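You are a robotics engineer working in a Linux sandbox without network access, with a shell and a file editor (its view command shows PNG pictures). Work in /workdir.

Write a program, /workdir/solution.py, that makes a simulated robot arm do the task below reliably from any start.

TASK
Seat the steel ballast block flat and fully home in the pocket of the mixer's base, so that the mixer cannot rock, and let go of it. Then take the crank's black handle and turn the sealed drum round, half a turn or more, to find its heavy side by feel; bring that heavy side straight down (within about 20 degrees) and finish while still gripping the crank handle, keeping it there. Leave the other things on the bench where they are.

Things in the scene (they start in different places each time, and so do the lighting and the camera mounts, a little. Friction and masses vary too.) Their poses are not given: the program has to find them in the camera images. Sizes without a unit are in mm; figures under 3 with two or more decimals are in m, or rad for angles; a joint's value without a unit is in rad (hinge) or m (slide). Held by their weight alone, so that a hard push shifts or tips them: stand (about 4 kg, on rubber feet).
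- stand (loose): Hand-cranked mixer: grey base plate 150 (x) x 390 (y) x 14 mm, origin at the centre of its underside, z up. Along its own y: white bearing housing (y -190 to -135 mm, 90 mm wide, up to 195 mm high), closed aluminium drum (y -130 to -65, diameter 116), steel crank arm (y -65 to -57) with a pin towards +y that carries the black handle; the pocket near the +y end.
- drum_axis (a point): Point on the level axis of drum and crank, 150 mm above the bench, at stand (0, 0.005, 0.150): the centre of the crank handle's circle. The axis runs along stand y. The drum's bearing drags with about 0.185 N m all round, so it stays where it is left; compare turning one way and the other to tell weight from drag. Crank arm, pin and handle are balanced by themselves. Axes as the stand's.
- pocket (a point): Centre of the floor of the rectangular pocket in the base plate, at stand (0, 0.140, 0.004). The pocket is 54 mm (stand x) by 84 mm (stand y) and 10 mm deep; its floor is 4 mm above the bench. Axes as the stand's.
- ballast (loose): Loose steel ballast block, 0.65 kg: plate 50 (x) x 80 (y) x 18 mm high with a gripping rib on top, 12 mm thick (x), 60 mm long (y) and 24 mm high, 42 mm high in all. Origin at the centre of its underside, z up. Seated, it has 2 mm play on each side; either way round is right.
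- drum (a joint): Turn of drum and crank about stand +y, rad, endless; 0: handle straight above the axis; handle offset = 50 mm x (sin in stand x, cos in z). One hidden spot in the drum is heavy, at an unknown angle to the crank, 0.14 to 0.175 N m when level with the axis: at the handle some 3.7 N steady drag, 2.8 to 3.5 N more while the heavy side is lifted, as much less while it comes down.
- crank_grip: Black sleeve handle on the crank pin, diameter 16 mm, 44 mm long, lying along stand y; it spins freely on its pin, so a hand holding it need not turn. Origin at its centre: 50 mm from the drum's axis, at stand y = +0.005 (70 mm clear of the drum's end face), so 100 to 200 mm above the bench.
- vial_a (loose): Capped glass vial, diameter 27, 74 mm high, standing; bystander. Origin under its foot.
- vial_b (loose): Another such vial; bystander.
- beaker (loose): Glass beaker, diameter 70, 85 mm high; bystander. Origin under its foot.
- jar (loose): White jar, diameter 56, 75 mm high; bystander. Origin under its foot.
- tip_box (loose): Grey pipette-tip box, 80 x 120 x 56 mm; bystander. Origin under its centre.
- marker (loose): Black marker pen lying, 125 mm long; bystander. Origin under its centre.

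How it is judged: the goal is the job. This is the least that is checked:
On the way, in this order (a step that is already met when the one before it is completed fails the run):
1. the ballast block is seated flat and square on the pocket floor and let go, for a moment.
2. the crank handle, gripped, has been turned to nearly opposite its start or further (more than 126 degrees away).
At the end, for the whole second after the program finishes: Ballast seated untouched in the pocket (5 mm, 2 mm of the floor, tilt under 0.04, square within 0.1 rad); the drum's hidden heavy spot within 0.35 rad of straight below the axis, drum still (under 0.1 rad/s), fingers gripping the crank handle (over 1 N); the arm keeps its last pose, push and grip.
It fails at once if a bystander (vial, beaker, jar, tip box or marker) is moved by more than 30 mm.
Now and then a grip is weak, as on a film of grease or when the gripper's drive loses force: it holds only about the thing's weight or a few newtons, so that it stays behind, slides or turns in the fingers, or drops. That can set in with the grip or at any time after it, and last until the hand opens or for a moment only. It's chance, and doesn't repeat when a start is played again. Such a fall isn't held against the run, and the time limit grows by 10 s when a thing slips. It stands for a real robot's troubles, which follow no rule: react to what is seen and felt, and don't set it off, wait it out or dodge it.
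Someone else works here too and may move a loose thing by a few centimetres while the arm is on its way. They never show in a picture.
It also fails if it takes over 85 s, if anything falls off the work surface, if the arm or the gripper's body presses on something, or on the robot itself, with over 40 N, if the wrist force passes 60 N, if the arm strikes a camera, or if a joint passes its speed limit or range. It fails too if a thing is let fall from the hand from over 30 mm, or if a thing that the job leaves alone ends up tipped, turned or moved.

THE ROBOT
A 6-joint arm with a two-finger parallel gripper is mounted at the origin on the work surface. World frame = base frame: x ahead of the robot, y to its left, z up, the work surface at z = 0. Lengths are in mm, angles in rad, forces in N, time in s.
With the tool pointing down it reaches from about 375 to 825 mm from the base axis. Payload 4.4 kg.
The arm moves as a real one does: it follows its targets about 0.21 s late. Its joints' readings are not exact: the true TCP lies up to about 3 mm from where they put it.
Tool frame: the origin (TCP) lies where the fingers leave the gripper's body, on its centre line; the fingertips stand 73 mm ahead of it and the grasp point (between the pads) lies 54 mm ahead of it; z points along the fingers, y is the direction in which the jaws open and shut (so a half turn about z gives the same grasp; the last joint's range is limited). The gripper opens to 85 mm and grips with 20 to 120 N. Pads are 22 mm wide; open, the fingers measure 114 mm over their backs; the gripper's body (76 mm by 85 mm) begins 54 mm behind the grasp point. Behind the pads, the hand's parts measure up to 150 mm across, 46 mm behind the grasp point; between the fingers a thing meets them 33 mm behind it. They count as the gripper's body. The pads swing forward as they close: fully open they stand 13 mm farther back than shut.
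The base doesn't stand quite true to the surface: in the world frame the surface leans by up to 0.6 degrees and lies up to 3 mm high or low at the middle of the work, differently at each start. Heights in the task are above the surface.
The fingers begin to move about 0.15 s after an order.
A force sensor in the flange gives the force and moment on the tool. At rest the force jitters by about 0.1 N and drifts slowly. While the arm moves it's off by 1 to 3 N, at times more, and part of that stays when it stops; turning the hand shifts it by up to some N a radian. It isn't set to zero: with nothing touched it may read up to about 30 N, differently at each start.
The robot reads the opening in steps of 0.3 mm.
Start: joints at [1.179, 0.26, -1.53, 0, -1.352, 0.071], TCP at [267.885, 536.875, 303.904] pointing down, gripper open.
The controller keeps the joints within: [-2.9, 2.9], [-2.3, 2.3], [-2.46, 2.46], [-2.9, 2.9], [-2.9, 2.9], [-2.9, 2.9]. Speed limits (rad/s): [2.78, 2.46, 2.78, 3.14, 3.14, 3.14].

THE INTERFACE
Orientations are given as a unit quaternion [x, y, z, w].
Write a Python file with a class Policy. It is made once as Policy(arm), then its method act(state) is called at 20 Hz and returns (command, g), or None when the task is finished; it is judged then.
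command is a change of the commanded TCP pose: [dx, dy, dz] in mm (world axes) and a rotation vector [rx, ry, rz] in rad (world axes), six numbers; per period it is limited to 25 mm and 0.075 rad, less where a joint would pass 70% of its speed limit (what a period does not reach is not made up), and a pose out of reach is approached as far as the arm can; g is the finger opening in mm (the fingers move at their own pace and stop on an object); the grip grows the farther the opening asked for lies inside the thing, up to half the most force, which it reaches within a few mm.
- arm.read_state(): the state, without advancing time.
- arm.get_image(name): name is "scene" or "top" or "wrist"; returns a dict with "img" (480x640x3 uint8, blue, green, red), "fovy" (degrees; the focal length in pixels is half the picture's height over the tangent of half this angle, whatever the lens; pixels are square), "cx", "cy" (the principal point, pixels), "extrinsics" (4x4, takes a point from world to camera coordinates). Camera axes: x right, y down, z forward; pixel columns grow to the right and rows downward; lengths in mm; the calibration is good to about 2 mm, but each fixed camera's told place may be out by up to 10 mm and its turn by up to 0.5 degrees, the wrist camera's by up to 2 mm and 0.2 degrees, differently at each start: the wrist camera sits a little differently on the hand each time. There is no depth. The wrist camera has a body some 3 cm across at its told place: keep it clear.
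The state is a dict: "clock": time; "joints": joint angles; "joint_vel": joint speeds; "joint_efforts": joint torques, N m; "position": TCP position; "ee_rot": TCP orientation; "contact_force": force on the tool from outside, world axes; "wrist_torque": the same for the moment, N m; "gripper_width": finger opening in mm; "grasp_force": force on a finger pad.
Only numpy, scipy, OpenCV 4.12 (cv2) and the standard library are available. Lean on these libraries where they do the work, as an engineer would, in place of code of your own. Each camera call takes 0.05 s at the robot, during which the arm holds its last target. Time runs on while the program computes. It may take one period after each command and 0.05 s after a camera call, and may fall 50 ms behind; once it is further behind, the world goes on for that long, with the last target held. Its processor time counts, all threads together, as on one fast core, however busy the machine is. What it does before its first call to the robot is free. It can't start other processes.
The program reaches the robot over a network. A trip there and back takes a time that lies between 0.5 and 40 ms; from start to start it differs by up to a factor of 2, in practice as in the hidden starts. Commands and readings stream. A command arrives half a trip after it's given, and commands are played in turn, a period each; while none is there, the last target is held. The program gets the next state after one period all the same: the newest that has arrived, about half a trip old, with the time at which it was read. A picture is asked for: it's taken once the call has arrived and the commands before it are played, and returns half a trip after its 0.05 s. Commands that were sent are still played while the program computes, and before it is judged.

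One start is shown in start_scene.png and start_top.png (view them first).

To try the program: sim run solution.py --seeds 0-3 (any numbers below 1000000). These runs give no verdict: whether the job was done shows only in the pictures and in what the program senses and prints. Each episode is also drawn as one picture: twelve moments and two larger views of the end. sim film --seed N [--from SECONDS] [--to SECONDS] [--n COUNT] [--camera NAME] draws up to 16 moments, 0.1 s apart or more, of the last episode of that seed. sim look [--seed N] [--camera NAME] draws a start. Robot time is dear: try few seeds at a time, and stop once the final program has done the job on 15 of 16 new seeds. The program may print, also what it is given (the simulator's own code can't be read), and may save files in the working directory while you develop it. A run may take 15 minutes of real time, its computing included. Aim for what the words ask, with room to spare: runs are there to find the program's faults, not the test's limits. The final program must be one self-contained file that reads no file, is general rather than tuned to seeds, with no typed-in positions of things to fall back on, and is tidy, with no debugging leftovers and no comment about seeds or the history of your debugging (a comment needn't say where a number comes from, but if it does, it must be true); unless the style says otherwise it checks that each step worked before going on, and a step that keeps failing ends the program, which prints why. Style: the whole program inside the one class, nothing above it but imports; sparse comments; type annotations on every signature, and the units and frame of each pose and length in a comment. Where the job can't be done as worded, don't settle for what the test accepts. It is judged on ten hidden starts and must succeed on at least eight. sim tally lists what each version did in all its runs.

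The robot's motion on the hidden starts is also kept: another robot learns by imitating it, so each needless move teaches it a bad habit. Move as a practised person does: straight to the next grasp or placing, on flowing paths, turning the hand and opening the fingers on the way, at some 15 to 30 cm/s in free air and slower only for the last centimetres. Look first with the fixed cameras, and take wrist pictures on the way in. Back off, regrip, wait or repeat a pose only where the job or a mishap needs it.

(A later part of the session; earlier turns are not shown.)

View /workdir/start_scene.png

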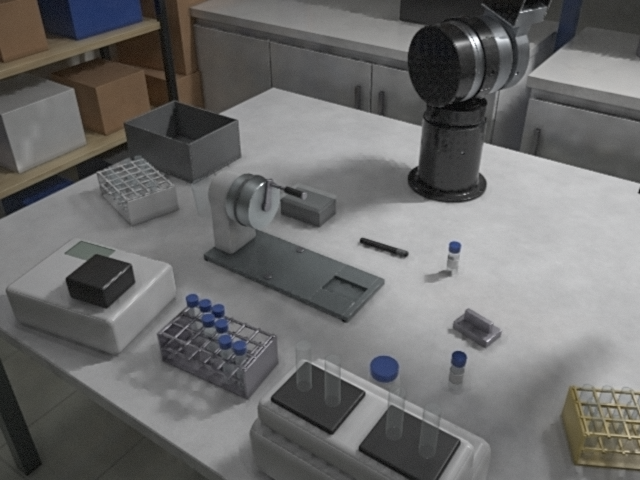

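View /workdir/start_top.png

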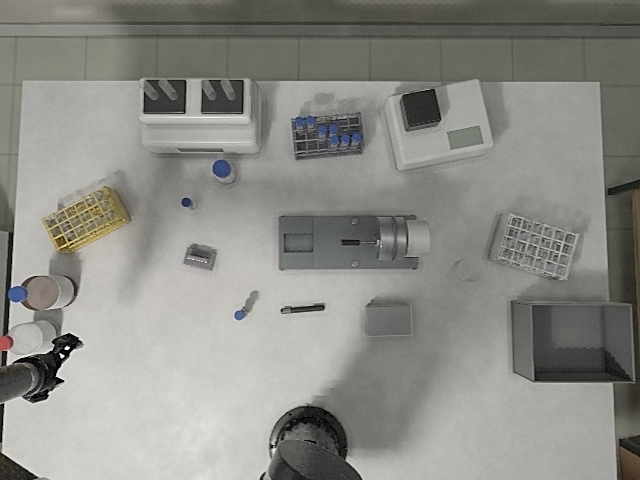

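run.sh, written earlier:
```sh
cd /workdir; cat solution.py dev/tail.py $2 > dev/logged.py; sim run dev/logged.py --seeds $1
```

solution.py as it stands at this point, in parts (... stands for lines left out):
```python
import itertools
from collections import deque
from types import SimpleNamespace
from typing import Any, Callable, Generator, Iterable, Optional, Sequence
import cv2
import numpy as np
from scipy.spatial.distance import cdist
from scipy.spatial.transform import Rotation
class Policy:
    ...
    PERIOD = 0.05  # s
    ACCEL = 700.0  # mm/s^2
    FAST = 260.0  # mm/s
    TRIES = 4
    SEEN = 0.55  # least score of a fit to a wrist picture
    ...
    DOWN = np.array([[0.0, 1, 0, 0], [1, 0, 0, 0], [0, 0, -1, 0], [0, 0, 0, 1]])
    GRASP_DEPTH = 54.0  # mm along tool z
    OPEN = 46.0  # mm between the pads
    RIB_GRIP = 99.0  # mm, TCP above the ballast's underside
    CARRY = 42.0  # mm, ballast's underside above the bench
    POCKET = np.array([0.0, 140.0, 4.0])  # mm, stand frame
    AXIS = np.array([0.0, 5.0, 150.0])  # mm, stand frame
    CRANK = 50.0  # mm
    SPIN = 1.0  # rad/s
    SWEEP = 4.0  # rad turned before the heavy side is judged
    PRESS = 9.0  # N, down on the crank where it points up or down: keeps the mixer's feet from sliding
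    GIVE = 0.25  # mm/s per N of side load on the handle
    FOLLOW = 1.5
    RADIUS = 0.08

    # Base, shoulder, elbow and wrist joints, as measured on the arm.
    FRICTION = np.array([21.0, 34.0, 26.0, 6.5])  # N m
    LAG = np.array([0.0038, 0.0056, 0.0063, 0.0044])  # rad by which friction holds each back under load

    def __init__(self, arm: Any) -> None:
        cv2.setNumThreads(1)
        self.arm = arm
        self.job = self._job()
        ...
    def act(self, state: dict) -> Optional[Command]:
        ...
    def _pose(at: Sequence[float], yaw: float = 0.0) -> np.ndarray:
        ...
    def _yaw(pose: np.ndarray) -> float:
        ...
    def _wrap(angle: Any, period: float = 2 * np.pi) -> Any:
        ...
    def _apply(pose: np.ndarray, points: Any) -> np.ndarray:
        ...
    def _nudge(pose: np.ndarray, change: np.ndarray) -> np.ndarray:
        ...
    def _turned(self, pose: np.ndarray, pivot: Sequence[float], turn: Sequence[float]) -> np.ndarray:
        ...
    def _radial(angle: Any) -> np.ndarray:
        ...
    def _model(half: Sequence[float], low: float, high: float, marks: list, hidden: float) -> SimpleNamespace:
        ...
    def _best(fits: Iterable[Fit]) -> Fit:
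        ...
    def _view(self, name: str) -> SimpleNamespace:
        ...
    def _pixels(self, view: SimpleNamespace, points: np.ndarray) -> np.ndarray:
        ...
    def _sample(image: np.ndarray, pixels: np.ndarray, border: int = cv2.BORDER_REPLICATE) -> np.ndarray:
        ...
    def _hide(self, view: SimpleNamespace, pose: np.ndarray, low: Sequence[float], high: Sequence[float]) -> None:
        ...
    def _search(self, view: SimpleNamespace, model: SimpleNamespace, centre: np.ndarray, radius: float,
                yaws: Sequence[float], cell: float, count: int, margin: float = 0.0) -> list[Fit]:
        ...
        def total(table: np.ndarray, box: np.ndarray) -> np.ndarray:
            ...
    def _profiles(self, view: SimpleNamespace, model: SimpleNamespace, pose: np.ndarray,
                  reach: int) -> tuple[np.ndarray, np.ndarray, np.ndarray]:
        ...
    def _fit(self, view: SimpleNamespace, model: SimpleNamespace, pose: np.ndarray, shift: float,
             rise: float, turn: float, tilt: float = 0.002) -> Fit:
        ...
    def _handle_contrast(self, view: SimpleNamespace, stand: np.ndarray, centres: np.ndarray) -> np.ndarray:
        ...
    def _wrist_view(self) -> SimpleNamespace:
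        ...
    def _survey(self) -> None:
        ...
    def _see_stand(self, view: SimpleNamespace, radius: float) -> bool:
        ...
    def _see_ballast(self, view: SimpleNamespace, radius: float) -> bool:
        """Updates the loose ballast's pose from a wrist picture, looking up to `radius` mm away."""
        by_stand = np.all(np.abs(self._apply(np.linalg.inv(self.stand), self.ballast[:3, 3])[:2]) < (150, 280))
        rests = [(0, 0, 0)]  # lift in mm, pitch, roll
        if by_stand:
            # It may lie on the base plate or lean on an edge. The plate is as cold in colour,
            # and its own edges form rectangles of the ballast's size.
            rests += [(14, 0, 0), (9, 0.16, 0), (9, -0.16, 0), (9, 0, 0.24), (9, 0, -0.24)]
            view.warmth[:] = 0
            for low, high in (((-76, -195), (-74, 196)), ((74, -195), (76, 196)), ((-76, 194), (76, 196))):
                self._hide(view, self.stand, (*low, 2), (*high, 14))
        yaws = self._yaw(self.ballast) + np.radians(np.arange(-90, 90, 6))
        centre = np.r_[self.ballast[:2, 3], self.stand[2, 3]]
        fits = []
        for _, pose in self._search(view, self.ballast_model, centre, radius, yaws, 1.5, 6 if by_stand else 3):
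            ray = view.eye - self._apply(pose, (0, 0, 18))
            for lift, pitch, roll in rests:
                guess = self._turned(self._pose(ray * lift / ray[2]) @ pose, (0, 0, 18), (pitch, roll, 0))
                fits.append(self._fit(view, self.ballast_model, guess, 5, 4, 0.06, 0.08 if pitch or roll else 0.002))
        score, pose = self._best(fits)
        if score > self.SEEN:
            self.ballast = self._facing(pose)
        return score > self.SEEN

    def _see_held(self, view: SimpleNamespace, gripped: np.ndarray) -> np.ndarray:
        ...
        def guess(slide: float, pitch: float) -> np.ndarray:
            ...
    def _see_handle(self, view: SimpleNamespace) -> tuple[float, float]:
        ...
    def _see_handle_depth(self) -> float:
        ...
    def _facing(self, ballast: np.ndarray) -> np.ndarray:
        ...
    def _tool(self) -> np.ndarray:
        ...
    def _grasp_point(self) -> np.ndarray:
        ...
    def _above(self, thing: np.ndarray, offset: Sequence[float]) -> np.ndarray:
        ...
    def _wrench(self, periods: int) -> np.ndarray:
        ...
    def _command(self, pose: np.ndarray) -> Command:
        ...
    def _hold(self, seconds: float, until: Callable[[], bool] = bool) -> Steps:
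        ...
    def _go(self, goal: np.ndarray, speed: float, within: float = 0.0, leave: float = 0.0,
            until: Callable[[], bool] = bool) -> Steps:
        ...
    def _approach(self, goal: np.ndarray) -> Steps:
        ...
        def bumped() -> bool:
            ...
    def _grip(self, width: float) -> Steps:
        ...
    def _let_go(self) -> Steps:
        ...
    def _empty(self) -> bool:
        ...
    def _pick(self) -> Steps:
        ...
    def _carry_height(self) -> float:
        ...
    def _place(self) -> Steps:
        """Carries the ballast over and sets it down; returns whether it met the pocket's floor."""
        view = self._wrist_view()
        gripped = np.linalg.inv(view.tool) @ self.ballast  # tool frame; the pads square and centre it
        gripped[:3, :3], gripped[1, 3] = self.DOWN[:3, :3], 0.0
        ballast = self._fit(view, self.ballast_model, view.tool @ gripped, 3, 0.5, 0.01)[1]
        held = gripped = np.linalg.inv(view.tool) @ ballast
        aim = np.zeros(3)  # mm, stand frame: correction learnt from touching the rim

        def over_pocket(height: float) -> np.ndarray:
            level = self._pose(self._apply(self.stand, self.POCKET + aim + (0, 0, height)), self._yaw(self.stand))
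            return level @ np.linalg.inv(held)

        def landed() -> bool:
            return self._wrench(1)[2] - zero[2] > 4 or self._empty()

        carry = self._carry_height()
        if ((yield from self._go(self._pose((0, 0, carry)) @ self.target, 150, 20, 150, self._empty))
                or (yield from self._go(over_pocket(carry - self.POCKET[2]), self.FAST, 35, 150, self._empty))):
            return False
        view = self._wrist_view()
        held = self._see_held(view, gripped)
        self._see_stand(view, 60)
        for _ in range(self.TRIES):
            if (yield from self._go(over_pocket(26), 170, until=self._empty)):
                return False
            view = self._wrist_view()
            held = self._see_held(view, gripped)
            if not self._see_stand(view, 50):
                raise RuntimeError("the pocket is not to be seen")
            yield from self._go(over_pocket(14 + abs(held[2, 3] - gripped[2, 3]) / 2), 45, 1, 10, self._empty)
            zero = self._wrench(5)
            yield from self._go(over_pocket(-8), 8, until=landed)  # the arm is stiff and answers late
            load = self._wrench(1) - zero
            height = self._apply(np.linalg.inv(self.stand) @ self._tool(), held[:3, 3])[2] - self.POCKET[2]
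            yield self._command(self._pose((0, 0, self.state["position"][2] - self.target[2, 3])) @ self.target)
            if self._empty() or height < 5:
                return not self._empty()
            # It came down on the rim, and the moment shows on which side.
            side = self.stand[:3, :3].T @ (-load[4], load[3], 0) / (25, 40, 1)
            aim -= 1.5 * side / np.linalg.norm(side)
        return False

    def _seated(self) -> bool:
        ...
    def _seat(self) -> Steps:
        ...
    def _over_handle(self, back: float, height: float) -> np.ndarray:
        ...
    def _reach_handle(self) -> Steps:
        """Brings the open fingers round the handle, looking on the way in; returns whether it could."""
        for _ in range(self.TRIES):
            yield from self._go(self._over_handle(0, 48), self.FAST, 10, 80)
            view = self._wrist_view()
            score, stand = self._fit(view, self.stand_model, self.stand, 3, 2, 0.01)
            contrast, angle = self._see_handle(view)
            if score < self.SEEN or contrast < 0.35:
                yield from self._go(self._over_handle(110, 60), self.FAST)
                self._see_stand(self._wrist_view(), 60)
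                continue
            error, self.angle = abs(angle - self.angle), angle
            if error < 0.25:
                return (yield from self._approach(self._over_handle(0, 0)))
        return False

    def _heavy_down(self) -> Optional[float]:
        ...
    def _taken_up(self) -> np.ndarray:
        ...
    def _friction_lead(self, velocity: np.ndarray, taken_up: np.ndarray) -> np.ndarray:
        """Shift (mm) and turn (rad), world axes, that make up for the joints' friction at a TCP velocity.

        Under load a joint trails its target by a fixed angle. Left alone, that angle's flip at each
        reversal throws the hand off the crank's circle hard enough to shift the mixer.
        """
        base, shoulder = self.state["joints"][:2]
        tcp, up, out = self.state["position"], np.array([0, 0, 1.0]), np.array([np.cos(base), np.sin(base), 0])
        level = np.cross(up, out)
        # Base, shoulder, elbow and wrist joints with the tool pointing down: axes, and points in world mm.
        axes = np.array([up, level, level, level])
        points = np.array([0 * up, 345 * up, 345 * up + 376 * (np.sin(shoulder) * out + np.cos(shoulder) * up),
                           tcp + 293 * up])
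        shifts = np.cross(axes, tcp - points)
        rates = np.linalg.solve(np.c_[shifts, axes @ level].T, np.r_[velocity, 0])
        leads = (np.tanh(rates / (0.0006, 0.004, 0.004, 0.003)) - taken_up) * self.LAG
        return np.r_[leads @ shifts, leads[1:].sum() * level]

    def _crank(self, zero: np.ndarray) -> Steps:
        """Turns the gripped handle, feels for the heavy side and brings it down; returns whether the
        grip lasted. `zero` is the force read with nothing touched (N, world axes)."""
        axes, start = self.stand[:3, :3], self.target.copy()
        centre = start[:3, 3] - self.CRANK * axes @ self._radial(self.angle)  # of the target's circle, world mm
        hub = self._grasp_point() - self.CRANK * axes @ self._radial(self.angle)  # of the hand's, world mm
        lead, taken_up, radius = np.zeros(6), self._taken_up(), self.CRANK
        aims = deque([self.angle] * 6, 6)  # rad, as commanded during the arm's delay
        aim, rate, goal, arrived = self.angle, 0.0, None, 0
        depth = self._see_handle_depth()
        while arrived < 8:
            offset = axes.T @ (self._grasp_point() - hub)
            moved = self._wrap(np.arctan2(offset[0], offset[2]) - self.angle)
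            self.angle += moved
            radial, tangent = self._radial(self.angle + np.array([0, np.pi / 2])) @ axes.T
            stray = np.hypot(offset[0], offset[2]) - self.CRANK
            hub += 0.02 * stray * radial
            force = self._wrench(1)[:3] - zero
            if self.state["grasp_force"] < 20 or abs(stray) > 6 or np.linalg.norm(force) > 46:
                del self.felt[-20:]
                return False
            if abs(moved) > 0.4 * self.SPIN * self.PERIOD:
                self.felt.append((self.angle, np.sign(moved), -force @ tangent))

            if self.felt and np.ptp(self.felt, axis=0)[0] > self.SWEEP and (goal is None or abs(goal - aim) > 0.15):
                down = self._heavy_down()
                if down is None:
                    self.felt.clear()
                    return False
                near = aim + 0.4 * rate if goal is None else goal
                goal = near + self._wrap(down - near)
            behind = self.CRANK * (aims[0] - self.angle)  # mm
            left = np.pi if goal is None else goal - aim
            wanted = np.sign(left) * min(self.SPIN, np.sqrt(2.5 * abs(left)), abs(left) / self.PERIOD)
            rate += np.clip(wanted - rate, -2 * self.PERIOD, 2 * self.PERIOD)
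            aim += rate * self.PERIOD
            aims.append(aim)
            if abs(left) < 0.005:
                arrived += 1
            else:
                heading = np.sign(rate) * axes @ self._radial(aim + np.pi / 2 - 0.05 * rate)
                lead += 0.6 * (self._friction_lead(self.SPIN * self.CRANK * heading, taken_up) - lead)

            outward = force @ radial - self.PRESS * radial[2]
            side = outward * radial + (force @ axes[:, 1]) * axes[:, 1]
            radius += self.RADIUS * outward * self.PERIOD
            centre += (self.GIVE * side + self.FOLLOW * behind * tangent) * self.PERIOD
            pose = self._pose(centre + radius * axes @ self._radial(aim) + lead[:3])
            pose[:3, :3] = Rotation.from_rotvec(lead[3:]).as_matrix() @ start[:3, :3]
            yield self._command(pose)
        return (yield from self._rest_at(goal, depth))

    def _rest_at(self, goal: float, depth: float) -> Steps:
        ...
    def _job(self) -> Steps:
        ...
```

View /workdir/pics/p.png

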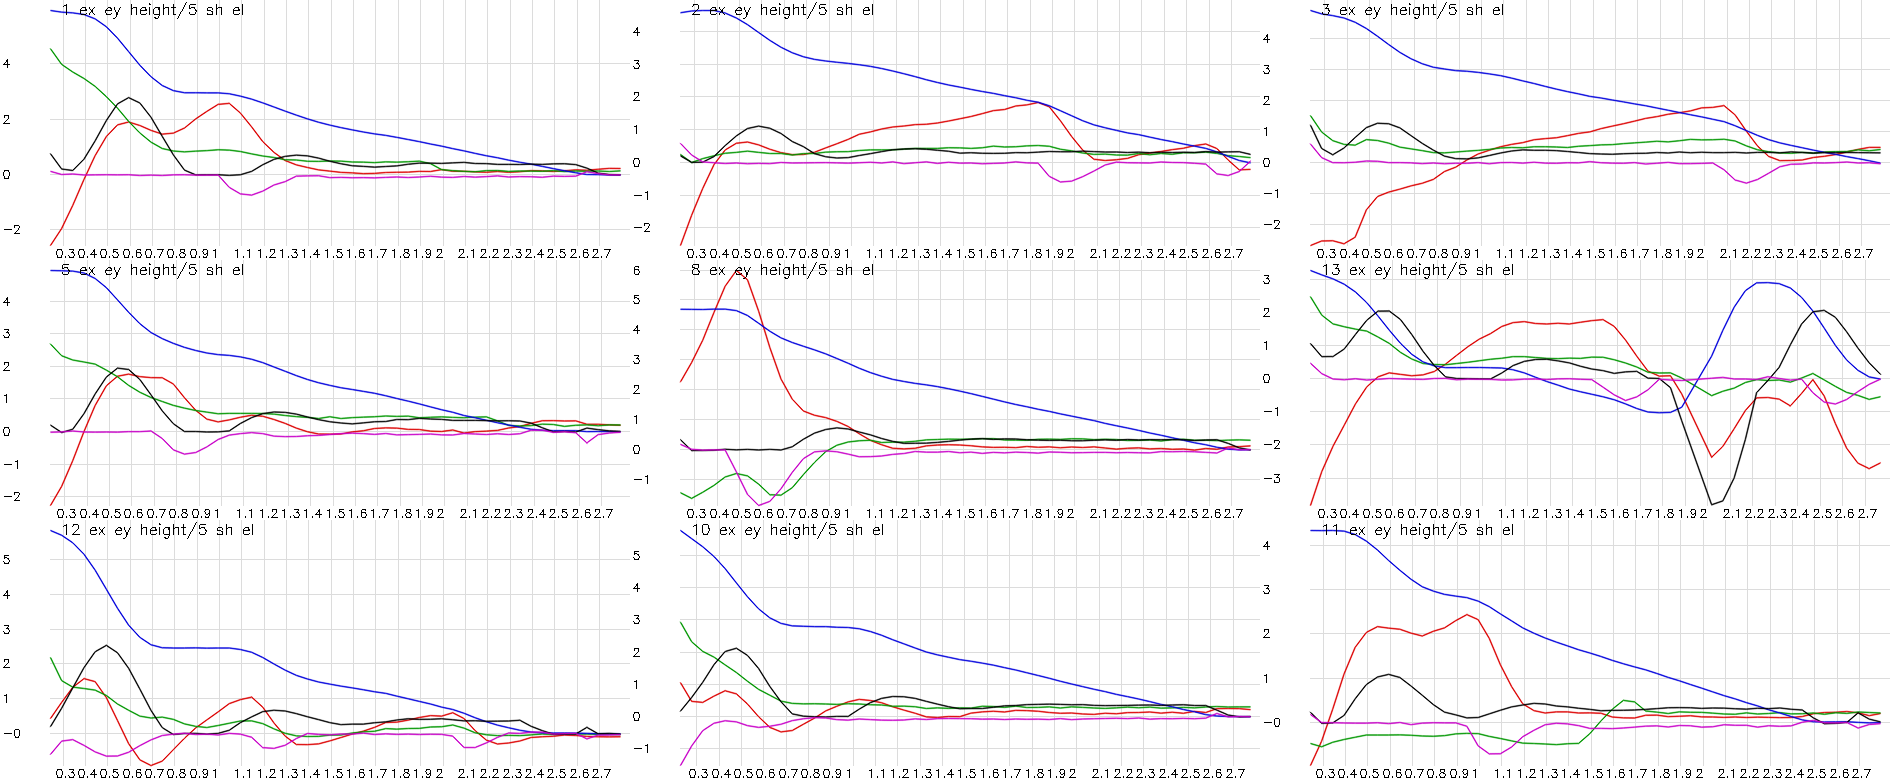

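```bash
cd /workdir; python3 - <<'E'
s=open('solution.py').read()
def rep(a,b):
    global s
    assert a in s,a
    s=s.replace(a,b)
def cut(a,b,new):
    global s
    i=s.index(a);j=s.index(b,i) if b else len(s);s=s[:i]+new+s[j:]
cut("    GIVE = 0.25","\n    # Base, shoulder","""    GIVE = 0.25  # mm/s that the circle's centre yields per N of side load on the handle
    WIDEN = 0.08  # mm/s per N, likewise its radius
    FOLLOW = 2.0  # 1/s, at which the hand's lag along the circle is made up
""")
rep("self.RADIUS","self.WIDEN")
rep('''            if (yield from self._go(over_pocket(26), 170, until=self._empty)):
''','''            # From slightly beyond the pocket, so that the elbow is through its sticky reversal before the rim.
            hover = over_pocket(26)
            hover[:2, 3] *= 1 + 3.5 / np.linalg.norm(hover[:2, 3])
            if (yield from self._go(hover, 170, until=self._empty)):
''')
rep("< (150, 280))","< (150, 265))")
rep("            view.warmth[:] = 0\n","            self._see_stand(view, 40)\n            view.warmth[:] = 0\n")
cut("            score, stand = self._fit(view, self.stand_model, self.stand, 3","            error, self.angle",'''            score, stand = self._fit(view, self.stand_model, self.stand, 3, 0.5, 0.01)
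            if score < self.SEEN:
                yield from self._go(self._over_handle(110, 60), self.FAST)
                if not self._see_stand(self._wrist_view(), 90):
                    raise RuntimeError("the mixer is not where it was")
                continue
            self.stand = stand
            contrast, angle = self._see_handle(view)
            if contrast < 0.35:
                continue
''')
open('solution.py','w').write(s)
E
cat solution.py; awk 'length>120{print FILENAME": "FNR}' solution.py
```

```bash
cd /workdir; bash dev/run.sh 20-25 | grep -v 'drawn\|carry\|crank from'
```

```text
import itertools
from collections import deque
from types import SimpleNamespace
from typing import Any, Callable, Generator, Iterable, Optional, Sequence

import cv2
import numpy as np
from scipy.spatial.distance import cdist
from scipy.spatial.transform import Rotation


class Policy:
    """Seats the ballast in the mixer's pocket, then cranks the drum's heavy side down.

    Units are mm, rad, N and s. A pose is a 4x4 matrix that takes its own frame to the world
    frame, unless a comment names another. The steps are generators, one command per period.
    """

    Command = tuple[np.ndarray, float]
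    Steps = Generator[Command, None, Any]
    Fit = tuple[float, np.ndarray]  # score, pose

    PERIOD = 0.05  # s
    ACCEL = 700.0  # mm/s^2
    FAST = 260.0  # mm/s
    TRIES = 4
    SEEN = 0.55  # least score of a fit to a wrist picture

    # Tool axes in the frame of a thing that is gripped from above, across its own x.
    DOWN = np.array([[0.0, 1, 0, 0], [1, 0, 0, 0], [0, 0, -1, 0], [0, 0, 0, 1]])
    GRASP_DEPTH = 54.0  # mm along tool z
    OPEN = 46.0  # mm between the pads
    RIB_GRIP = 99.0  # mm, TCP above the ballast's underside
    CARRY = 42.0  # mm, ballast's underside above the bench
    POCKET = np.array([0.0, 140.0, 4.0])  # mm, stand frame
    AXIS = np.array([0.0, 5.0, 150.0])  # mm, stand frame
    CRANK = 50.0  # mm
    SPIN = 1.0  # rad/s
    SWEEP = 4.0  # rad turned before the heavy side is judged
    PRESS = 9.0  # N, down on the crank where it points up or down: keeps the mixer's feet from sliding
    GIVE = 0.25  # mm/s that the circle's centre yields per N of side load on the handle
    WIDEN = 0.08  # mm/s per N, likewise its radius
    FOLLOW = 2.0  # 1/s, at which the hand's lag along the circle is made up

    # Base, shoulder, elbow and wrist joints, as measured on the arm.
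    FRICTION = np.array([21.0, 34.0, 26.0, 6.5])  # N m
    LAG = np.array([0.0038, 0.0056, 0.0063, 0.0044])  # rad by which friction holds each back under load

    def __init__(self, arm: Any) -> None:
        cv2.setNumThreads(1)
        self.arm = arm
        self.job = self._job()
        self.stand_model = self._model((75, 195), 2.5, 14, [
            *(((s * 27, 98, 14), (s * 27, 182, 14)) for s in (-1, 1)),
            *(((-75, y, 14), (75, y, 14)) for y in (98, 182))], hidden=-70)
        # The ballast's edges are rounded, so they show a little inside its size.
        self.ballast_model = self._model((24.3, 39.2), 0.6, 17.4, [
            *(((s * 5.3, -29, 41.6), (s * 5.3, 29, 41.6)) for s in (-1, 1)),
            *(((-5, s * 29.3, 41.6), (5, s * 29.3, 41.6)) for s in (-1, 1))], hidden=-40)
        self.state: dict = {}
        self.forces: list[np.ndarray] = []  # N and N m, world axes, one reading per period
        self.target = np.eye(4)  # commanded TCP pose
        self.velocity = np.zeros(3)  # mm/s, of the target, world axes
        self.opening = self.OPEN  # mm, commanded
        self.mount = np.eye(4)  # tool pose in the wrist camera's frame
        self.stand = np.eye(4)
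        self.ballast = np.eye(4)
        self.angle = 0.0  # rad, the crank's
        self.caps = np.zeros((0, 2))  # mm, world x and y of points on the vials' and the jar's caps
        self.felt: list[tuple[float, float, float]] = []  # crank angle, sense of turning, push in N

    def act(self, state: dict) -> Optional[Command]:
        self.state = state
        self.forces.append(np.r_[state["contact_force"], state["wrist_torque"]])
        try:
            return next(self.job, None)
        except RuntimeError as error:
            print(f"Stopped at {state['clock']:.1f} s: {error}")
            return None

    # ---------------------------------------------------------------- geometry

    @staticmethod
    def _pose(at: Sequence[float], yaw: float = 0.0) -> np.ndarray:
        c, s = np.cos(yaw), np.sin(yaw)
        return np.array([[c, -s, 0, at[0]], [s, c, 0, at[1]], [0, 0, 1, at[2]], [0, 0, 0, 1]])

    @staticmethod
    def _yaw(pose: np.ndarray) -> float:
        return float(np.arctan2(-pose[0, 1], pose[1, 1]))

    @staticmethod
    def _wrap(angle: Any, period: float = 2 * np.pi) -> Any:
        return (angle + period / 2) % period - period / 2

    @staticmethod
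    def _apply(pose: np.ndarray, points: Any) -> np.ndarray:
        return np.asarray(points) @ pose[:3, :3].T + pose[:3, 3]

    @staticmethod
    def _nudge(pose: np.ndarray, change: np.ndarray) -> np.ndarray:
        """Moves a pose by a shift (mm) and a rotation vector (rad) in its own frame."""
        step = np.eye(4)
        step[:3, :3], step[:3, 3] = Rotation.from_rotvec(change[3:]).as_matrix(), change[:3]
        return pose @ step

    def _turned(self, pose: np.ndarray, pivot: Sequence[float], turn: Sequence[float]) -> np.ndarray:
        """Turns a pose by a rotation vector (rad) about a pivot (mm), both in its own frame."""
        return self._nudge(pose, np.r_[pivot, turn]) @ self._pose(np.negative(pivot))

    @staticmethod
    def _radial(angle: Any) -> np.ndarray:
        """Unit vector from the drum's axis to the handle, stand frame."""
        return np.stack([np.sin(angle), np.zeros_like(angle), np.cos(angle)], -1)

    # ---------------------------------------------------------------- vision

    @staticmethod
    def _model(half: Sequence[float], low: float, high: float, marks: list, hidden: float) -> SimpleNamespace:
        """Edges of a plate (half sizes, heights) and of the marks on it, in mm in its own frame.

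        An edge is a start, an end, the direction it is seen from, and the direction in which the
        bench shows beside it, if it does. Sides are left out below y = `hidden`. The outline holds
        the edges of the top face as (start, end, outward) for the coarse search.
        """
        x, y, up, none = *half, np.array([0, 0, 1.0]), np.zeros(3)
        sides = [((s * x, max(-y, hidden)), (s * x, y), (s, 0)) for s in (-1, 1)]
        sides += [((-x, s * y), (x, s * y), (0, s)) for s in (-1, 1) if s * y > hidden]
        edges = [(start, end, up, none) for start, end in marks]
        for start, end, (u, v) in sides:
            out = np.array([u, v, 0.0])
            edges += [((*start, high), (*end, high), -out, out), ((*start, high), (*end, high), out, none),
                      ((*start, low), (*end, low), out, out)]
        outline = sides + [(start[:2], end[:2], (0, 0)) for start, end in marks if start[2] == high]
        return SimpleNamespace(edges=np.array(edges, float), outline=np.array(outline, float), height=high)

    @staticmethod
    def _best(fits: Iterable[Fit]) -> Fit:
        return max(fits, key=lambda fit: fit[0])

    def _view(self, name: str) -> SimpleNamespace:
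        """A picture with its projection from world mm to pixels. `log` is its log brightness,
        `warmth` its red against blue (the bench is warmer than metal, in shadow too), and `clear`
        is 0 on what is to be ignored, such as coloured things."""
        shot = self.arm.get_image(name)
        grey = cv2.cvtColor(shot["img"], cv2.COLOR_BGR2GRAY).astype(np.float32)
        blue, _, red = cv2.split(shot["img"].astype(np.float32) + 5)
        warmth = cv2.GaussianBlur(np.log(red / blue), (0, 0), 0.7)
        coloured = np.abs(cv2.blur(warmth, (5, 5)) - np.median(warmth[::8, ::8])) > 0.3
        focal = grey.shape[0] / 2 / np.tan(np.radians(shot["fovy"]) / 2)
        lens = np.array([[focal, 0, shot["cx"]], [0, focal, shot["cy"]], [0, 0, 1]])
        camera = np.linalg.inv(shot["extrinsics"])
        return SimpleNamespace(
            log=cv2.GaussianBlur(np.log(grey + 20), (0, 0), 0.7), focal=focal,
            camera=camera, eye=camera[:3, 3], projection=lens @ np.asarray(shot["extrinsics"])[:3],
            warmth=warmth, clear=1 - cv2.dilate(coloured.astype(np.float32), np.ones((11, 11))))

    def _pixels(self, view: SimpleNamespace, points: np.ndarray) -> np.ndarray:
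        image = self._apply(view.projection, points)
        return image[..., :2] / image[..., 2:]

    @staticmethod
    def _sample(image: np.ndarray, pixels: np.ndarray, border: int = cv2.BORDER_REPLICATE) -> np.ndarray:
        grid = pixels.reshape(len(pixels), -1, 2).astype(np.float32)
        return cv2.remap(image, grid, None, cv2.INTER_LINEAR, borderMode=border).reshape(pixels.shape[:-1])

    def _hide(self, view: SimpleNamespace, pose: np.ndarray, low: Sequence[float], high: Sequence[float]) -> None:
        """Masks out a box, given by two corners in mm in the frame of `pose`."""
        corners = self._apply(pose, list(itertools.product(*zip(low, high))))
        cv2.fillConvexPoly(view.clear, cv2.convexHull(self._pixels(view, corners).astype(np.int32)), 0.0)

    def _search(self, view: SimpleNamespace, model: SimpleNamespace, centre: np.ndarray, radius: float,
                yaws: Sequence[float], cell: float, count: int, margin: float = 0.0) -> list[Fit]:
        """Best level poses of a model's outline within `radius` mm of `centre` (world mm), scored.
        `cell` is the step in mm; edges within `margin` mm around the outline count against it."""
        height = np.array([0, 0, model.height])
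        ends = np.rint(model.outline[:, :2] / cell).astype(int)
        reach = int(radius / cell)
        inner, outer = (np.abs(ends).max((0, 1)) + round(m / cell) for m in (margin / 3, margin))
        half = reach + outer + 3
        size, span = tuple(int(n) for n in 2 * half + 1), 2 * reach + 1
        apart = max(2.5 * cell, margin)
        layers = cv2.merge([view.log, view.warmth, view.clear])

        def total(table: np.ndarray, box: np.ndarray) -> np.ndarray:
            """Sum over a box of cells at every trial position, from an integral image."""
            (x0, y0), (x1, y1) = box + half - reach
            rows = table[y1 + 1:y1 + 1 + span] - table[y0:y0 + span]
            return np.abs(rows[:, x1 + 1:x1 + 1 + span] - rows[:, x0:x0 + span])

        found = []
        for yaw in yaws:
            # Cells of a plan view at the outline's height, to world mm.
            plan = self._pose(centre + height, yaw) @ np.array(
                [[cell, 0, -cell * half[0]], [0, cell, -cell * half[1]], [0, 0, 0], [0, 0, 1]])
            log, warmth, clear = cv2.split(cv2.warpPerspective(
                layers, view.projection @ plan, size, flags=cv2.INTER_LINEAR | cv2.WARP_INVERSE_MAP))
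            clear = cv2.erode(clear, None)
            unknown = 0.2 * (1 - clear)
            across = [np.abs(cv2.Sobel(log, -1, 1 - k, k)) for k in (0, 1)]
            sharp = [cv2.integral(np.clip(2 * (across[k] - across[1 - k]), 0, 1) * clear + unknown, sdepth=cv2.CV_32F)
                     for k in (0, 1)]
            warming = [cv2.Sobel(warmth, -1, 1 - k, k, ksize=5) * clear / 2 for k in (0, 1)]
            score = np.zeros((span, span), np.float32)
            for line, outward in zip(ends, model.outline[:, 2]):
                k, length = int(line[0, 1] == line[1, 1]), float(np.sum(line[1] - line[0]) + 1)
                score += np.sqrt(total(sharp[k], line) / length) / len(ends)
                if outward.any():
                    rim = cv2.integral(np.clip(warming[k] * float(outward[k]), 0, 1) + unknown, sdepth=cv2.CV_32F)
                    score += total(rim, line) / length / len(ends)
            if margin:
                busy = cv2.integral(np.minimum(across[0] + across[1] + 1 - clear, 1), sdepth=cv2.CV_32F)
                ring = total(busy, np.array([-outer, outer])) - total(busy, np.array([-inner, inner]))
                score -= 2 * ring / float(np.prod(2 * outer + 1) - np.prod(2 * inner + 1))
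            for _ in range(count):
                _, best, _, peak = cv2.minMaxLoc(score)
                cv2.circle(score, peak, round(apart / cell), -np.inf, -1)
                found.append((best, self._pose((plan @ [*(peak + half - reach), 1])[:3] - height, yaw)))
        kept = []
        for best, pose in sorted(found, key=lambda item: -item[0]):
            if len(kept) < count and all(np.linalg.norm(pose[:2, 3] - p[:2, 3]) > apart for _, p in kept):
                kept.append((best, pose))
        return kept

    def _profiles(self, view: SimpleNamespace, model: SimpleNamespace, pose: np.ndarray,
                  reach: int) -> tuple[np.ndarray, np.ndarray, np.ndarray]:
        """For each visible piece of a model's edges: the edge strength within `reach` pixels across it,
        its shift in pixels per mm and rad that the model moves in its own frame, and whether it is a mark."""
        eye = self._apply(np.linalg.inv(pose), view.eye)
        pieces, kinds = [], []
        for start, end, facing, outward in model.edges:
            if facing @ (eye - start) > 0:
                count = max(round(np.linalg.norm(end - start) / 10), 1)
                pieces.append(np.linspace(start, end, 6 * count + 2)[1:-1].reshape(count, 6, 3))
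                kinds += [(facing, outward)] * count
        points = np.concatenate(pieces)
        pixels = self._pixels(view, self._apply(pose, points))
        seen = self._sample(view.clear, pixels, cv2.BORDER_CONSTANT).min(1) > 0.99
        if seen.sum() < 10:
            return np.zeros((1, 2 * reach + 1)), np.zeros((1, 6)), np.zeros(1, bool)
        middle, pixels, kinds = points[seen].mean(1), pixels[seen], np.array(kinds)[seen]
        normal = (pixels[:, -1] - pixels[:, 0])[:, ::-1] * (1, -1)
        normal /= np.linalg.norm(normal, axis=1, keepdims=True)
        moves = [middle + axis for axis in np.eye(3)] + [middle + np.cross(axis, middle) / 100 for axis in np.eye(3)]
        shifts = self._pixels(view, self._apply(pose, moves)) - self._pixels(view, self._apply(pose, middle))
        jacobian = (shifts * normal).sum(2).T * (1, 1, 1, 100, 100, 100)

        grid = pixels[:, :, None] + np.arange(-reach, reach + 1)[:, None] * normal[:, None, None]
        slope, warming = (np.gradient(self._sample(layer, grid).mean(1), axis=1) for layer in (view.log, view.warmth))
        slope = np.abs(slope)
        slope = np.maximum(slope - 0.7 * cv2.blur(slope, (11, 1)), 0)  # shadows have soft edges
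        warming = np.maximum(warming * np.sign((jacobian[:, :3] * kinds[:, 1]).sum(1, keepdims=True)), 0)
        return slope / (slope + 0.02) + warming / (warming + 0.015), jacobian, kinds[:, 0, 2] > 0

    def _fit(self, view: SimpleNamespace, model: SimpleNamespace, pose: np.ndarray, shift: float,
             rise: float, turn: float, tilt: float = 0.002) -> Fit:
        """Aligns a model's edges with a picture, from a pose good to `shift` and `rise` mm and
        `turn` and `tilt` rad. The score is the mean edge strength, less if the marks don't show."""
        reach = 30
        strength, jacobian, _ = self._profiles(view, model, pose, reach)
        ray = self._apply(np.linalg.inv(pose), view.eye) - model.edges[:, :2].mean((0, 1))
        axes = np.zeros((4, 6))
        axes[0, 0], axes[1, 1], axes[2, :3], axes[3, 5] = shift, shift, rise * ray / ray[2], turn
        trials = np.stack(np.meshgrid(*(np.linspace(-1, 1, n) for n in (13, 13, 5, 5))), -1).reshape(-1, 4) @ axes
< truncated lines 265-453 >
...002 + within / 300:
                return False
            ahead = max(distance - within, 1e-6)
            wanted = min(speed, np.sqrt(leave ** 2 + self.ACCEL * ahead))
            change = gap / max(distance, 1e-6) * wanted - self.velocity
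            change *= min(1.0, self.ACCEL * self.PERIOD / max(np.linalg.norm(change), 1e-6))
            step = (self.velocity + change) * self.PERIOD
            if distance < max(np.linalg.norm(step), 0.5):
                step = gap
            share = min(1.0, 1.3 * max(np.linalg.norm(step), 0.5) / ahead, 0.05 / max(turn.magnitude(), 1e-6))
            pose[:3, 3] += step
            pose[:3, :3] = (turn ** share).as_matrix() @ pose[:3, :3]
            yield self._command(pose)
        return True

    def _approach(self, goal: np.ndarray) -> Steps:
        """Lowers the open fingers round a thing; returns whether they got there untouched."""
        zero = self._wrench(6)

        def bumped() -> bool:
            return self._wrench(1)[2] - zero[2] > 8

        return not ((yield from self._go(goal, 80, until=bumped)) or (yield from self._hold(0.15, bumped)))

    def _grip(self, width: float) -> Steps:
        """Closes the fingers; returns whether they hold something about `width` mm thick firmly."""
        self.opening = 0.0
        yield from self._hold(0.9, lambda: self.state["grasp_force"] > 40 or self.state["gripper_width"] < width - 5)
        return self.state["grasp_force"] > 20 and abs(self.state["gripper_width"] - width) < 4

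    def _let_go(self) -> Steps:
        """Opens the fingers and draws them up clear."""
        self.opening = self.OPEN
        yield from self._hold(1.0, lambda: self._empty() or self.state["gripper_width"] > 20)
        yield from self._go(self._pose((0, 0, 40)) @ self.target, self.FAST, 15, 150)

    def _empty(self) -> bool:
        return self.state["gripper_width"] < 7

    # ---------------------------------------------------------------- ballast

    def _pick(self) -> Steps:
        """Grips the ballast's rib, looking on the way in; returns whether the grip is good."""
        for height, radius in ((80, 90), (190, 170)):
            level = self._pose(self.ballast[:3, 3], self._yaw(self.ballast))
            yield from self._go(self._above(level, (0, 0, self.RIB_GRIP + height)), self.FAST, 35, 170)
            if self._see_ballast(self._wrist_view(), radius):
                break
        else:
            raise RuntimeError("the ballast is not to be found standing upright")
        for _ in range(self.TRIES):
            expected = self.ballast[:2, 3]
            yield from self._go(self._above(self.ballast, (0, 0, self.RIB_GRIP + 36)), 170, 6, 70)
            if not self._see_ballast(self._wrist_view(), 60):
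                return False
            if np.linalg.norm(self.ballast[:2, 3] - expected) < 8:
                return ((yield from self._approach(self._above(self.ballast, (0, 0, self.RIB_GRIP))))
                        and (yield from self._grip(12.0)))
        return False

    def _carry_height(self) -> float:
        """mm above the bench: low, so that a slip does no harm, unless a vial or the jar is in the way."""
        route = np.linspace(self.ballast[:2, 3], self._apply(self.stand, self.POCKET)[:2], 30)
        return self.CARRY + (70 if cdist(route, self.caps).min(initial=np.inf) < 45 else 0)

    def _place(self) -> Steps:
        """Carries the ballast over and sets it down; returns whether it met the pocket's floor."""
        view = self._wrist_view()
        gripped = np.linalg.inv(view.tool) @ self.ballast  # tool frame; the pads square and centre it
        gripped[:3, :3], gripped[1, 3] = self.DOWN[:3, :3], 0.0
        ballast = self._fit(view, self.ballast_model, view.tool @ gripped, 3, 0.5, 0.01)[1]
        held = gripped = np.linalg.inv(view.tool) @ ballast
        aim = np.zeros(3)  # mm, stand frame: correction learnt from touching the rim

        def over_pocket(height: float) -> np.ndarray:
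            level = self._pose(self._apply(self.stand, self.POCKET + aim + (0, 0, height)), self._yaw(self.stand))
            return level @ np.linalg.inv(held)

        def landed() -> bool:
            return self._wrench(1)[2] - zero[2] > 4 or self._empty()

        carry = self._carry_height()
        if ((yield from self._go(self._pose((0, 0, carry)) @ self.target, 150, 20, 150, self._empty))
                or (yield from self._go(over_pocket(carry - self.POCKET[2]), self.FAST, 35, 150, self._empty))):
            return False
        view = self._wrist_view()
        held = self._see_held(view, gripped)
        self._see_stand(view, 60)
        for _ in range(self.TRIES):
            # From slightly beyond the pocket, so that the elbow is through its sticky reversal before the rim.
            hover = over_pocket(26)
            hover[:2, 3] *= 1 + 3.5 / np.linalg.norm(hover[:2, 3])
            if (yield from self._go(hover, 170, until=self._empty)):
                return False
            view = self._wrist_view()
            held = self._see_held(view, gripped)
            if not self._see_stand(view, 50):
                raise RuntimeError("the pocket is not to be seen")
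            yield from self._go(over_pocket(14 + abs(held[2, 3] - gripped[2, 3]) / 2), 45, 1, 10, self._empty)
            zero = self._wrench(5)
            yield from self._go(over_pocket(-8), 8, until=landed)  # the arm is stiff and answers late
            load = self._wrench(1) - zero
            height = self._apply(np.linalg.inv(self.stand) @ self._tool(), held[:3, 3])[2] - self.POCKET[2]
            yield self._command(self._pose((0, 0, self.state["position"][2] - self.target[2, 3])) @ self.target)
            if self._empty() or height < 5:
                return not self._empty()
            # It came down on the rim, and the moment shows on which side.
            side = self.stand[:3, :3].T @ (-load[4], load[3], 0) / (25, 40, 1)
            aim -= 1.5 * side / np.linalg.norm(side)
        return False

    def _seated(self) -> bool:
        view = self._wrist_view()
        self._see_stand(view, 30)
        home = self.stand @ self._pose(self.POCKET)
        score, self.ballast = self._fit(view, self.ballast_model, home, 5, 2, 0.06)
        error = np.linalg.inv(home) @ self.ballast
        return score > self.SEEN and np.abs(error[:2, 3]).max() < 3.5 and abs(self._yaw(error)) < 0.08

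    def _seat(self) -> Steps:
        for _ in range(self.TRIES):
            picked = yield from self._pick()
            placed = picked and (yield from self._place())
            if picked and not placed:
                self.ballast = self._pose(self.state["position"] * (1, 1, 0), self._yaw(self.ballast))
            yield from self._let_go()
            if placed:
                yield from self._go(self._over_handle(80, 45), self.FAST, 70, 200)
                if self._seated():
                    return
        raise RuntimeError("the ballast could not be seated")

    # ---------------------------------------------------------------- crank

    def _over_handle(self, back: float, height: float) -> np.ndarray:
        """Tool pose `back` mm along stand y and `height` mm above the one that grips the handle."""
        handle = self.AXIS + self.CRANK * self._radial(self.angle)
        return self._above(self.stand, handle + (0, back, self.GRASP_DEPTH + height))

    def _reach_handle(self) -> Steps:
        """Brings the open fingers round the handle, looking on the way in; returns whether it could."""
        for _ in range(self.TRIES):
            yield from self._go(self._over_handle(0, 48), self.FAST, 10, 80)
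            view = self._wrist_view()
            score, stand = self._fit(view, self.stand_model, self.stand, 3, 0.5, 0.01)
            if score < self.SEEN:
                yield from self._go(self._over_handle(110, 60), self.FAST)
                if not self._see_stand(self._wrist_view(), 90):
                    raise RuntimeError("the mixer is not where it was")
                continue
            self.stand = stand
            contrast, angle = self._see_handle(view)
            if contrast < 0.35:
                continue
            error, self.angle = abs(angle - self.angle), angle
            if error < 0.25:
                return (yield from self._approach(self._over_handle(0, 0)))
        return False

    def _heavy_down(self) -> Optional[float]:
        """The crank angle at which the heavy side is down, or None if what was felt makes no sense."""
        angle, sense, push = np.transpose(self.felt)
        terms = np.c_[sense, np.sin(angle), np.cos(angle)]
        drag, a, b = fit = np.linalg.lstsq(terms, push, rcond=None)[0]
        sound = 2.5 < drag < 6.5 and 1.8 < np.hypot(a, b) < 5.0 and np.std(terms @ fit - push) < 1.1
        return float(np.arctan2(-b, a)) if sound else None

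    def _taken_up(self) -> np.ndarray:
        """The signed share of its friction that each joint's drive is pushing against at rest."""
        _, shoulder, elbow = self.state["joints"][:3]
        upper, fore = np.sin(shoulder), np.sin(shoulder - elbow)
        weight = (0, -123 * upper - 22 * fore, -37 * fore, 0)  # N m
        efforts = self.state["joint_efforts"][[0, 1, 2, 4]] * (1, 1, -1, -1)
        return np.clip((efforts - weight) / self.FRICTION, -1, 1) * (1, 1, 0.7, 1)

    def _friction_lead(self, velocity: np.ndarray, taken_up: np.ndarray) -> np.ndarray:
        """Shift (mm) and turn (rad), world axes, that make up for the joints' friction at a TCP velocity.

        Under load a joint trails its target by a fixed angle. Left alone, that angle's flip at each
        reversal throws the hand off the crank's circle hard enough to shift the mixer.
        """
        base, shoulder = self.state["joints"][:2]
        tcp, up, out = self.state["position"], np.array([0, 0, 1.0]), np.array([np.cos(base), np.sin(base), 0])
        level = np.cross(up, out)
        # Base, shoulder, elbow and wrist joints with the tool pointing down: axes, and points in world mm.
        axes = np.array([up, level, level, level])
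        points = np.array([0 * up, 345 * up, 345 * up + 376 * (np.sin(shoulder) * out + np.cos(shoulder) * up),
                           tcp + 293 * up])
        shifts = np.cross(axes, tcp - points)
        rates = np.linalg.solve(np.c_[shifts, axes @ level].T, np.r_[velocity, 0])
        leads = (np.tanh(rates / (0.0006, 0.004, 0.004, 0.003)) - taken_up) * self.LAG
        return np.r_[leads @ shifts, leads[1:].sum() * level]

    def _crank(self, zero: np.ndarray) -> Steps:
        """Turns the gripped handle, feels for the heavy side and brings it down; returns whether the
        grip lasted. `zero` is the force read with nothing touched (N, world axes)."""
        axes, start = self.stand[:3, :3], self.target.copy()
        centre = start[:3, 3] - self.CRANK * axes @ self._radial(self.angle)  # of the target's circle, world mm
        hub = self._grasp_point() - self.CRANK * axes @ self._radial(self.angle)  # of the hand's, world mm
        lead, taken_up, radius = np.zeros(6), self._taken_up(), self.CRANK
        aims = deque([self.angle] * 6, 6)  # rad, as commanded during the arm's delay
        aim, rate, goal, arrived = self.angle, 0.0, None, 0
        depth = self._see_handle_depth()
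        while arrived < 8:
            offset = axes.T @ (self._grasp_point() - hub)
            moved = self._wrap(np.arctan2(offset[0], offset[2]) - self.angle)
            self.angle += moved
            radial, tangent = self._radial(self.angle + np.array([0, np.pi / 2])) @ axes.T
            stray = np.hypot(offset[0], offset[2]) - self.CRANK
            hub += 0.02 * stray * radial
            force = self._wrench(1)[:3] - zero
            if self.state["grasp_force"] < 20 or abs(stray) > 6 or np.linalg.norm(force) > 46:
                del self.felt[-20:]
                return False
            if abs(moved) > 0.4 * self.SPIN * self.PERIOD:
                self.felt.append((self.angle, np.sign(moved), -force @ tangent))

            if self.felt and np.ptp(self.felt, axis=0)[0] > self.SWEEP and (goal is None or abs(goal - aim) > 0.15):
                down = self._heavy_down()
                if down is None:
                    self.felt.clear()
                    return False
                near = aim + 0.4 * rate if goal is None else goal
                goal = near + self._wrap(down - near)
            behind = self.CRANK * (aims[0] - self.angle)  # mm
            left = np.pi if goal is None else goal - aim
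            wanted = np.sign(left) * min(self.SPIN, np.sqrt(2.5 * abs(left)), abs(left) / self.PERIOD)
            rate += np.clip(wanted - rate, -2 * self.PERIOD, 2 * self.PERIOD)
            aim += rate * self.PERIOD
            aims.append(aim)
            if abs(left) < 0.005:
                arrived += 1
            else:
                heading = np.sign(rate) * axes @ self._radial(aim + np.pi / 2 - 0.05 * rate)
                lead += 0.6 * (self._friction_lead(self.SPIN * self.CRANK * heading, taken_up) - lead)

            outward = force @ radial - self.PRESS * radial[2]
            side = outward * radial + (force @ axes[:, 1]) * axes[:, 1]
            radius += self.WIDEN * outward * self.PERIOD
            centre += (self.GIVE * side + self.FOLLOW * behind * tangent) * self.PERIOD
            pose = self._pose(centre + radius * axes @ self._radial(aim) + lead[:3])
            pose[:3, :3] = Rotation.from_rotvec(lead[3:]).as_matrix() @ start[:3, :3]
            yield self._command(pose)
        return (yield from self._rest_at(goal, depth))

    def _rest_at(self, goal: float, depth: float) -> Steps:
        """Stops pushing and lets the drum come to rest; returns whether the handle is held at `goal` rad."""
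        yield from self._go(self._tool(), 30)
        for _ in range(8):
            before = self._grasp_point()
            yield from self._hold(0.3)
            if np.linalg.norm(self._grasp_point() - before) < 0.4:
                break
        if abs(self.angle - goal) > 0.15 or abs(self._see_handle_depth() - depth) > 9:
            return False
        yield self._command(self.target)
        return self.state["grasp_force"] > 20

    def _job(self) -> Steps:
        self.target = self._tool()
        self._survey()
        yield from self._seat()
        free, zero = len(self.forces) - 5, None
        for _ in range(self.TRIES + 1):
            if (yield from self._reach_handle()):
                if zero is None:  # averaged over the way up and down, as the reading depends on the motion
                    zero = self._wrench(len(self.forces) - free)[:3]
                if (yield from self._grip(15.0)) and (yield from self._crank(zero)):
                    return
            yield from self._let_go()
        raise RuntimeError("the crank could not be held and turned")
```

```text
seed 20: ran (23.4 s, 0.23 s of it while the program computed)
  peaks (forces smoothed over 0.04 s; joint_speed as a share of its limit): {'wrist_N': 29.58, 'joint_speed': 0.45}; upsets: ['ballast was moved 26 mm at 1.4 s']
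  printed:
    log 18
     1.89 ballast True 0.91 [451.65656688 300.90220526  -0.66385612] yaw 0.688 tilt [-0.0003215  -0.00029251]
     2.52 ballast True 1.02 [451.74 301.56  -0.65] yaw 0.684 tilt [-0. -0.]
     3.76 pick True 10.374 62
     4.29 place False [-104.47  243.74  111.79]
     4.54 ballast True 1.01 [448.61 298.79  -1.74] yaw 0.691 tilt [-0.  0.]
     5.28 ballast True 0.97 [448.53 298.36  -1.89] yaw 0.689 tilt [-0. -0.]
     6.55 pick True 10.374 62
     8.03 held 0.88 (array([ 0.49, -0.1 , 98.15]), array([ 0.01,  0.  , -0.  ]))
     8.03 stand True 0.87 [557.68  64.08   4.14] 0.007
     8.45 held 0.82 (array([ 0.45, -0.05, 98.09]), array([ 0.01,  0.  , -0.  ]))
     8.45 stand True 0.93 [558.21  64.22   3.73] 0.010
    10.82 place True [-0.02 -0.48 99.32]
    11.82 stand True 0.95 [558.33  64.14   4.38] 0.006
    11.82 seated True 0.88 [-0.21  0.38  2.07] yaw -0.004 tilt [0. 0.]
    12.55 handle 0.25 -> 0.28 contrast 0.61 stand 1.02
    13.93 slide 60.0
    21.95 slide 60.0
    22.07 crank True 3.27 grip 61 maxF [14.2  15.92 21.01] minFz -11.3 slip 0.38 rms [5.41 3.47 6.05]
    22.07   drag 4.28 W 3.13 res 0.41 err 0.007
seed 21: ran (22.11 s, 0.23 s of it while the program computed)
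  peaks (forces smoothed over 0.04 s; joint_speed as a share of its limit): {'wrist_N': 24.44, 'joint_speed': 0.21}
  printed:
    log 21
     1.75 ballast True 0.94 [498.51873572 367.99578889   1.13000945] yaw -0.531 tilt [ 0.00023941 -0.00015547]
     2.28 ballast True 0.98 [497.87 368.71   0.18] yaw -0.542 tilt [ 0. -0.]
     3.56 pick True 10.374 64
     5.24 held 0.94 (array([ 0.07, -0.23, 99.4 ]), array([ 0.01, -0.  , -0.  ]))
     5.24 stand True 0.94 [635.04  80.59   1.88] -0.255
     5.78 held 0.88 (array([ 0.03, -0.07, 99.35]), array([ 0.01, -0.  , -0.  ]))
     5.78 stand True 0.84 [634.87  81.82   4.77] -0.252
     8.36 place True [ 0.67  0.01 98.83]
     9.36 stand True 0.89 [635.21  82.2    5.91] -0.255
     9.36 seated True 0.93 [ 0.69 -1.15 -1.  ] yaw -0.003 tilt [ 0. -0.]
    10.08 handle 0.64 -> 0.71 contrast 0.83 stand 1.06
    11.52 slide 60.0
    20.65 slide 60.0
    20.78 crank True 2.54 grip 60 maxF [16.44 16.33 12.82] minFz -8.7 slip 0.44 rms [6.46 6.19 4.72]
    20.78   drag 4.35 W 2.87 res 0.44 err 0.042
seed 22: ran (20.08 s, 0.22 s of it while the program computed)
  peaks (forces smoothed over 0.04 s; joint_speed as a share of its limit): {'wrist_N': 27.88, 'joint_speed': 0.44}
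  printed:
    log 20
     1.69 ballast True 1.00 [4.78820805e+02 3.68734941e+02 2.77880993e-01] yaw 0.477 tilt [-4.84168297e-05  1.90553866e-04]
     2.23 ballast True 0.94 [479.4  367.37  -3.65] yaw 0.465 tilt [-0. -0.]
     3.50 pick True 10.374 62
     5.33 held 0.84 (array([ 0.68,  0.33, 97.83]), array([ 0.01, -0.  , -0.  ]))
     5.33 stand True 0.93 [553.99  27.94   2.16] 0.083
     5.76 held 0.76 (array([ 0.77,  0.71, 97.55]), array([ 0.01, -0.  , -0.  ]))
     5.76 stand True 0.81 [554.71  27.84   1.42] 0.088
     8.19 place True [-0.68 -0.55 98.66]
     9.19 stand True 0.95 [554.96  27.51   1.37] 0.088
     9.19 seated True 0.84 [-0.68  1.43  2.68] yaw -0.004 tilt [0. 0.]
     9.92 handle -0.59 -> -0.60 contrast 0.95 stand 1.14
    11.30 slide 60.0
    18.62 slide 59.0
    18.76 crank True 3.17 grip 60 maxF [13.38  8.3  16.11] minFz -10.4 slip 0.27 rms [5.56 2.34 6.  ]
    18.76   drag 4.35 W 3.44 res 0.40 err 0.040
seed 23: ran (20.72 s, 0.22 s of it while the program computed)
  peaks (forces smoothed over 0.04 s; joint_speed as a share of its limit): {'wrist_N': 23.46, 'joint_speed': 0.17}; upsets: ['ballast was moved 27 mm at 1.2 s']
  printed:
    log 19
     1.80 ballast True 1.03 [521.55545021 369.2604146   -3.37975839] yaw -0.390 tilt [ 0.00076562 -0.00074036]
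     2.38 ballast True 1.03 [521.16 372.23   1.29] yaw -0.397 tilt [-0. -0.]
     3.57 pick True 10.374 63
     5.24 held 0.85 (array([ 1.91,  0.25, 96.79]), array([ 0.01,  0.  , -0.  ]))
     5.24 stand True 0.95 [625.36  85.77   7.68] -0.245
     5.62 held 0.96 (array([ 1.92,  0.65, 96.93]), array([0., 0., 0.]))
     5.62 stand True 0.90 [625.75  85.6    7.31] -0.240
     8.06 place True [-0.57 -1.8  98.09]
     9.11 stand True 0.99 [626.35  85.45   7.4 ] -0.242
     9.11 seated True 1.08 [-0.4   0.11  1.22] yaw -0.002 tilt [0. 0.]
     9.84 handle 0.30 -> 0.30 contrast 0.52 stand 1.08
    11.28 slide 60.0
    19.26 slide 60.0
    19.39 crank True 3.34 grip 60 maxF [11.76 14.06 18.55] minFz -8.5 slip 0.38 rms [4.98 5.06 6.58]
    19.39   drag 4.22 W 2.98 res 0.44 err 0.004
seed 24: ran (22.18 s, 0.2 s of it while the program computed)
  peaks (forces smoothed over 0.04 s; joint_speed as a share of its limit): {'wrist_N': 30.7, 'joint_speed': 0.34}; upsets: ['ballast was moved 35 mm at 1.3 s']
  printed:
    log 22
     1.73 ballast True 0.81 [457.75010359 318.85043789   2.62613261] yaw -0.581 tilt [ 3.18181382e-04 -1.91664142e-05]
     2.31 ballast True 0.82 [458.43 318.67   2.73] yaw -0.559 tilt [-0.  0.]
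     3.54 pick True 10.374 62
     5.02 held 0.81 (array([ 0.39, -1.94, 98.42]), array([ 0.01, -0.  , -0.  ]))
     5.02 stand True 0.87 [561.7   58.41   4.65] -0.008
     5.55 held 0.78 (array([ 0.09, -1.85, 99.59]), array([ 0.01, -0.  , -0.  ]))
     5.55 stand True 0.81 [562.12  58.3    5.13] -0.004
     8.28 place True [ 2.09  0.13 98.36]
     9.28 stand True 0.84 [562.3   58.92   5.59] -0.004
     9.28 seated True 0.93 [ 0.29 -0.01  0.22] yaw 0.005 tilt [0. 0.]
    10.01 handle 0.35 -> 0.35 contrast 0.91 stand 0.98
    11.43 slide 57.0
    20.72 slide 55.0
    20.85 crank True 2.02 grip 60 maxF [16.77 17.66 19.27] minFz -11.9 slip 0.41 rms [6.17 5.91 5.42]
    20.85   drag 4.30 W 3.43 res 0.40 err -0.007
seed 25: ran (19.03 s, 0.22 s of it while the program computed)
  peaks (forces smoothed over 0.04 s; joint_speed as a share of its limit): {'wrist_N': 33.33, 'joint_speed': 0.4}
  printed:
    log 23
     1.73 ballast True 1.03 [427.13274869 296.0306777    1.67780435] yaw 0.411 tilt [-0.0004009   0.00021166]
     2.27 ballast True 0.98 [427.68 294.6   -1.4 ] yaw 0.406 tilt [-0. -0.]
     3.55 pick True 10.374 62
     5.28 held 0.80 (array([ 0.79, -1.59, 97.33]), array([ 0.01,  0.  , -0.  ]))
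     5.28 stand True 0.90 [561.06  -2.53   0.38] -0.078
     5.77 held 0.64 (array([ 0.76, -1.42, 97.31]), array([ 0.01, -0.  , -0.  ]))
     5.77 stand True 0.89 [560.54  -0.77   4.57] -0.081
     8.34 place True [ 1.76 -0.52 96.57]
     9.34 stand True 0.94 [560.78  -1.02   4.34] -0.084
     9.34 seated True 0.92 [0.11 0.93 0.79] yaw 0.000 tilt [-0.  0.]
    10.07 handle -0.51 -> -0.65 contrast 0.57 stand 0.99
    11.49 slide 60.0
    17.57 slide 60.0
    17.71 crank True 4.01 grip 60 maxF [22.3  13.87 26.64] minFz -7.8 slip 0.4 rms [8.01 3.21 6.37]
    17.71   drag 5.01 W 3.91 res 0.76 err -0.096
6 run
```

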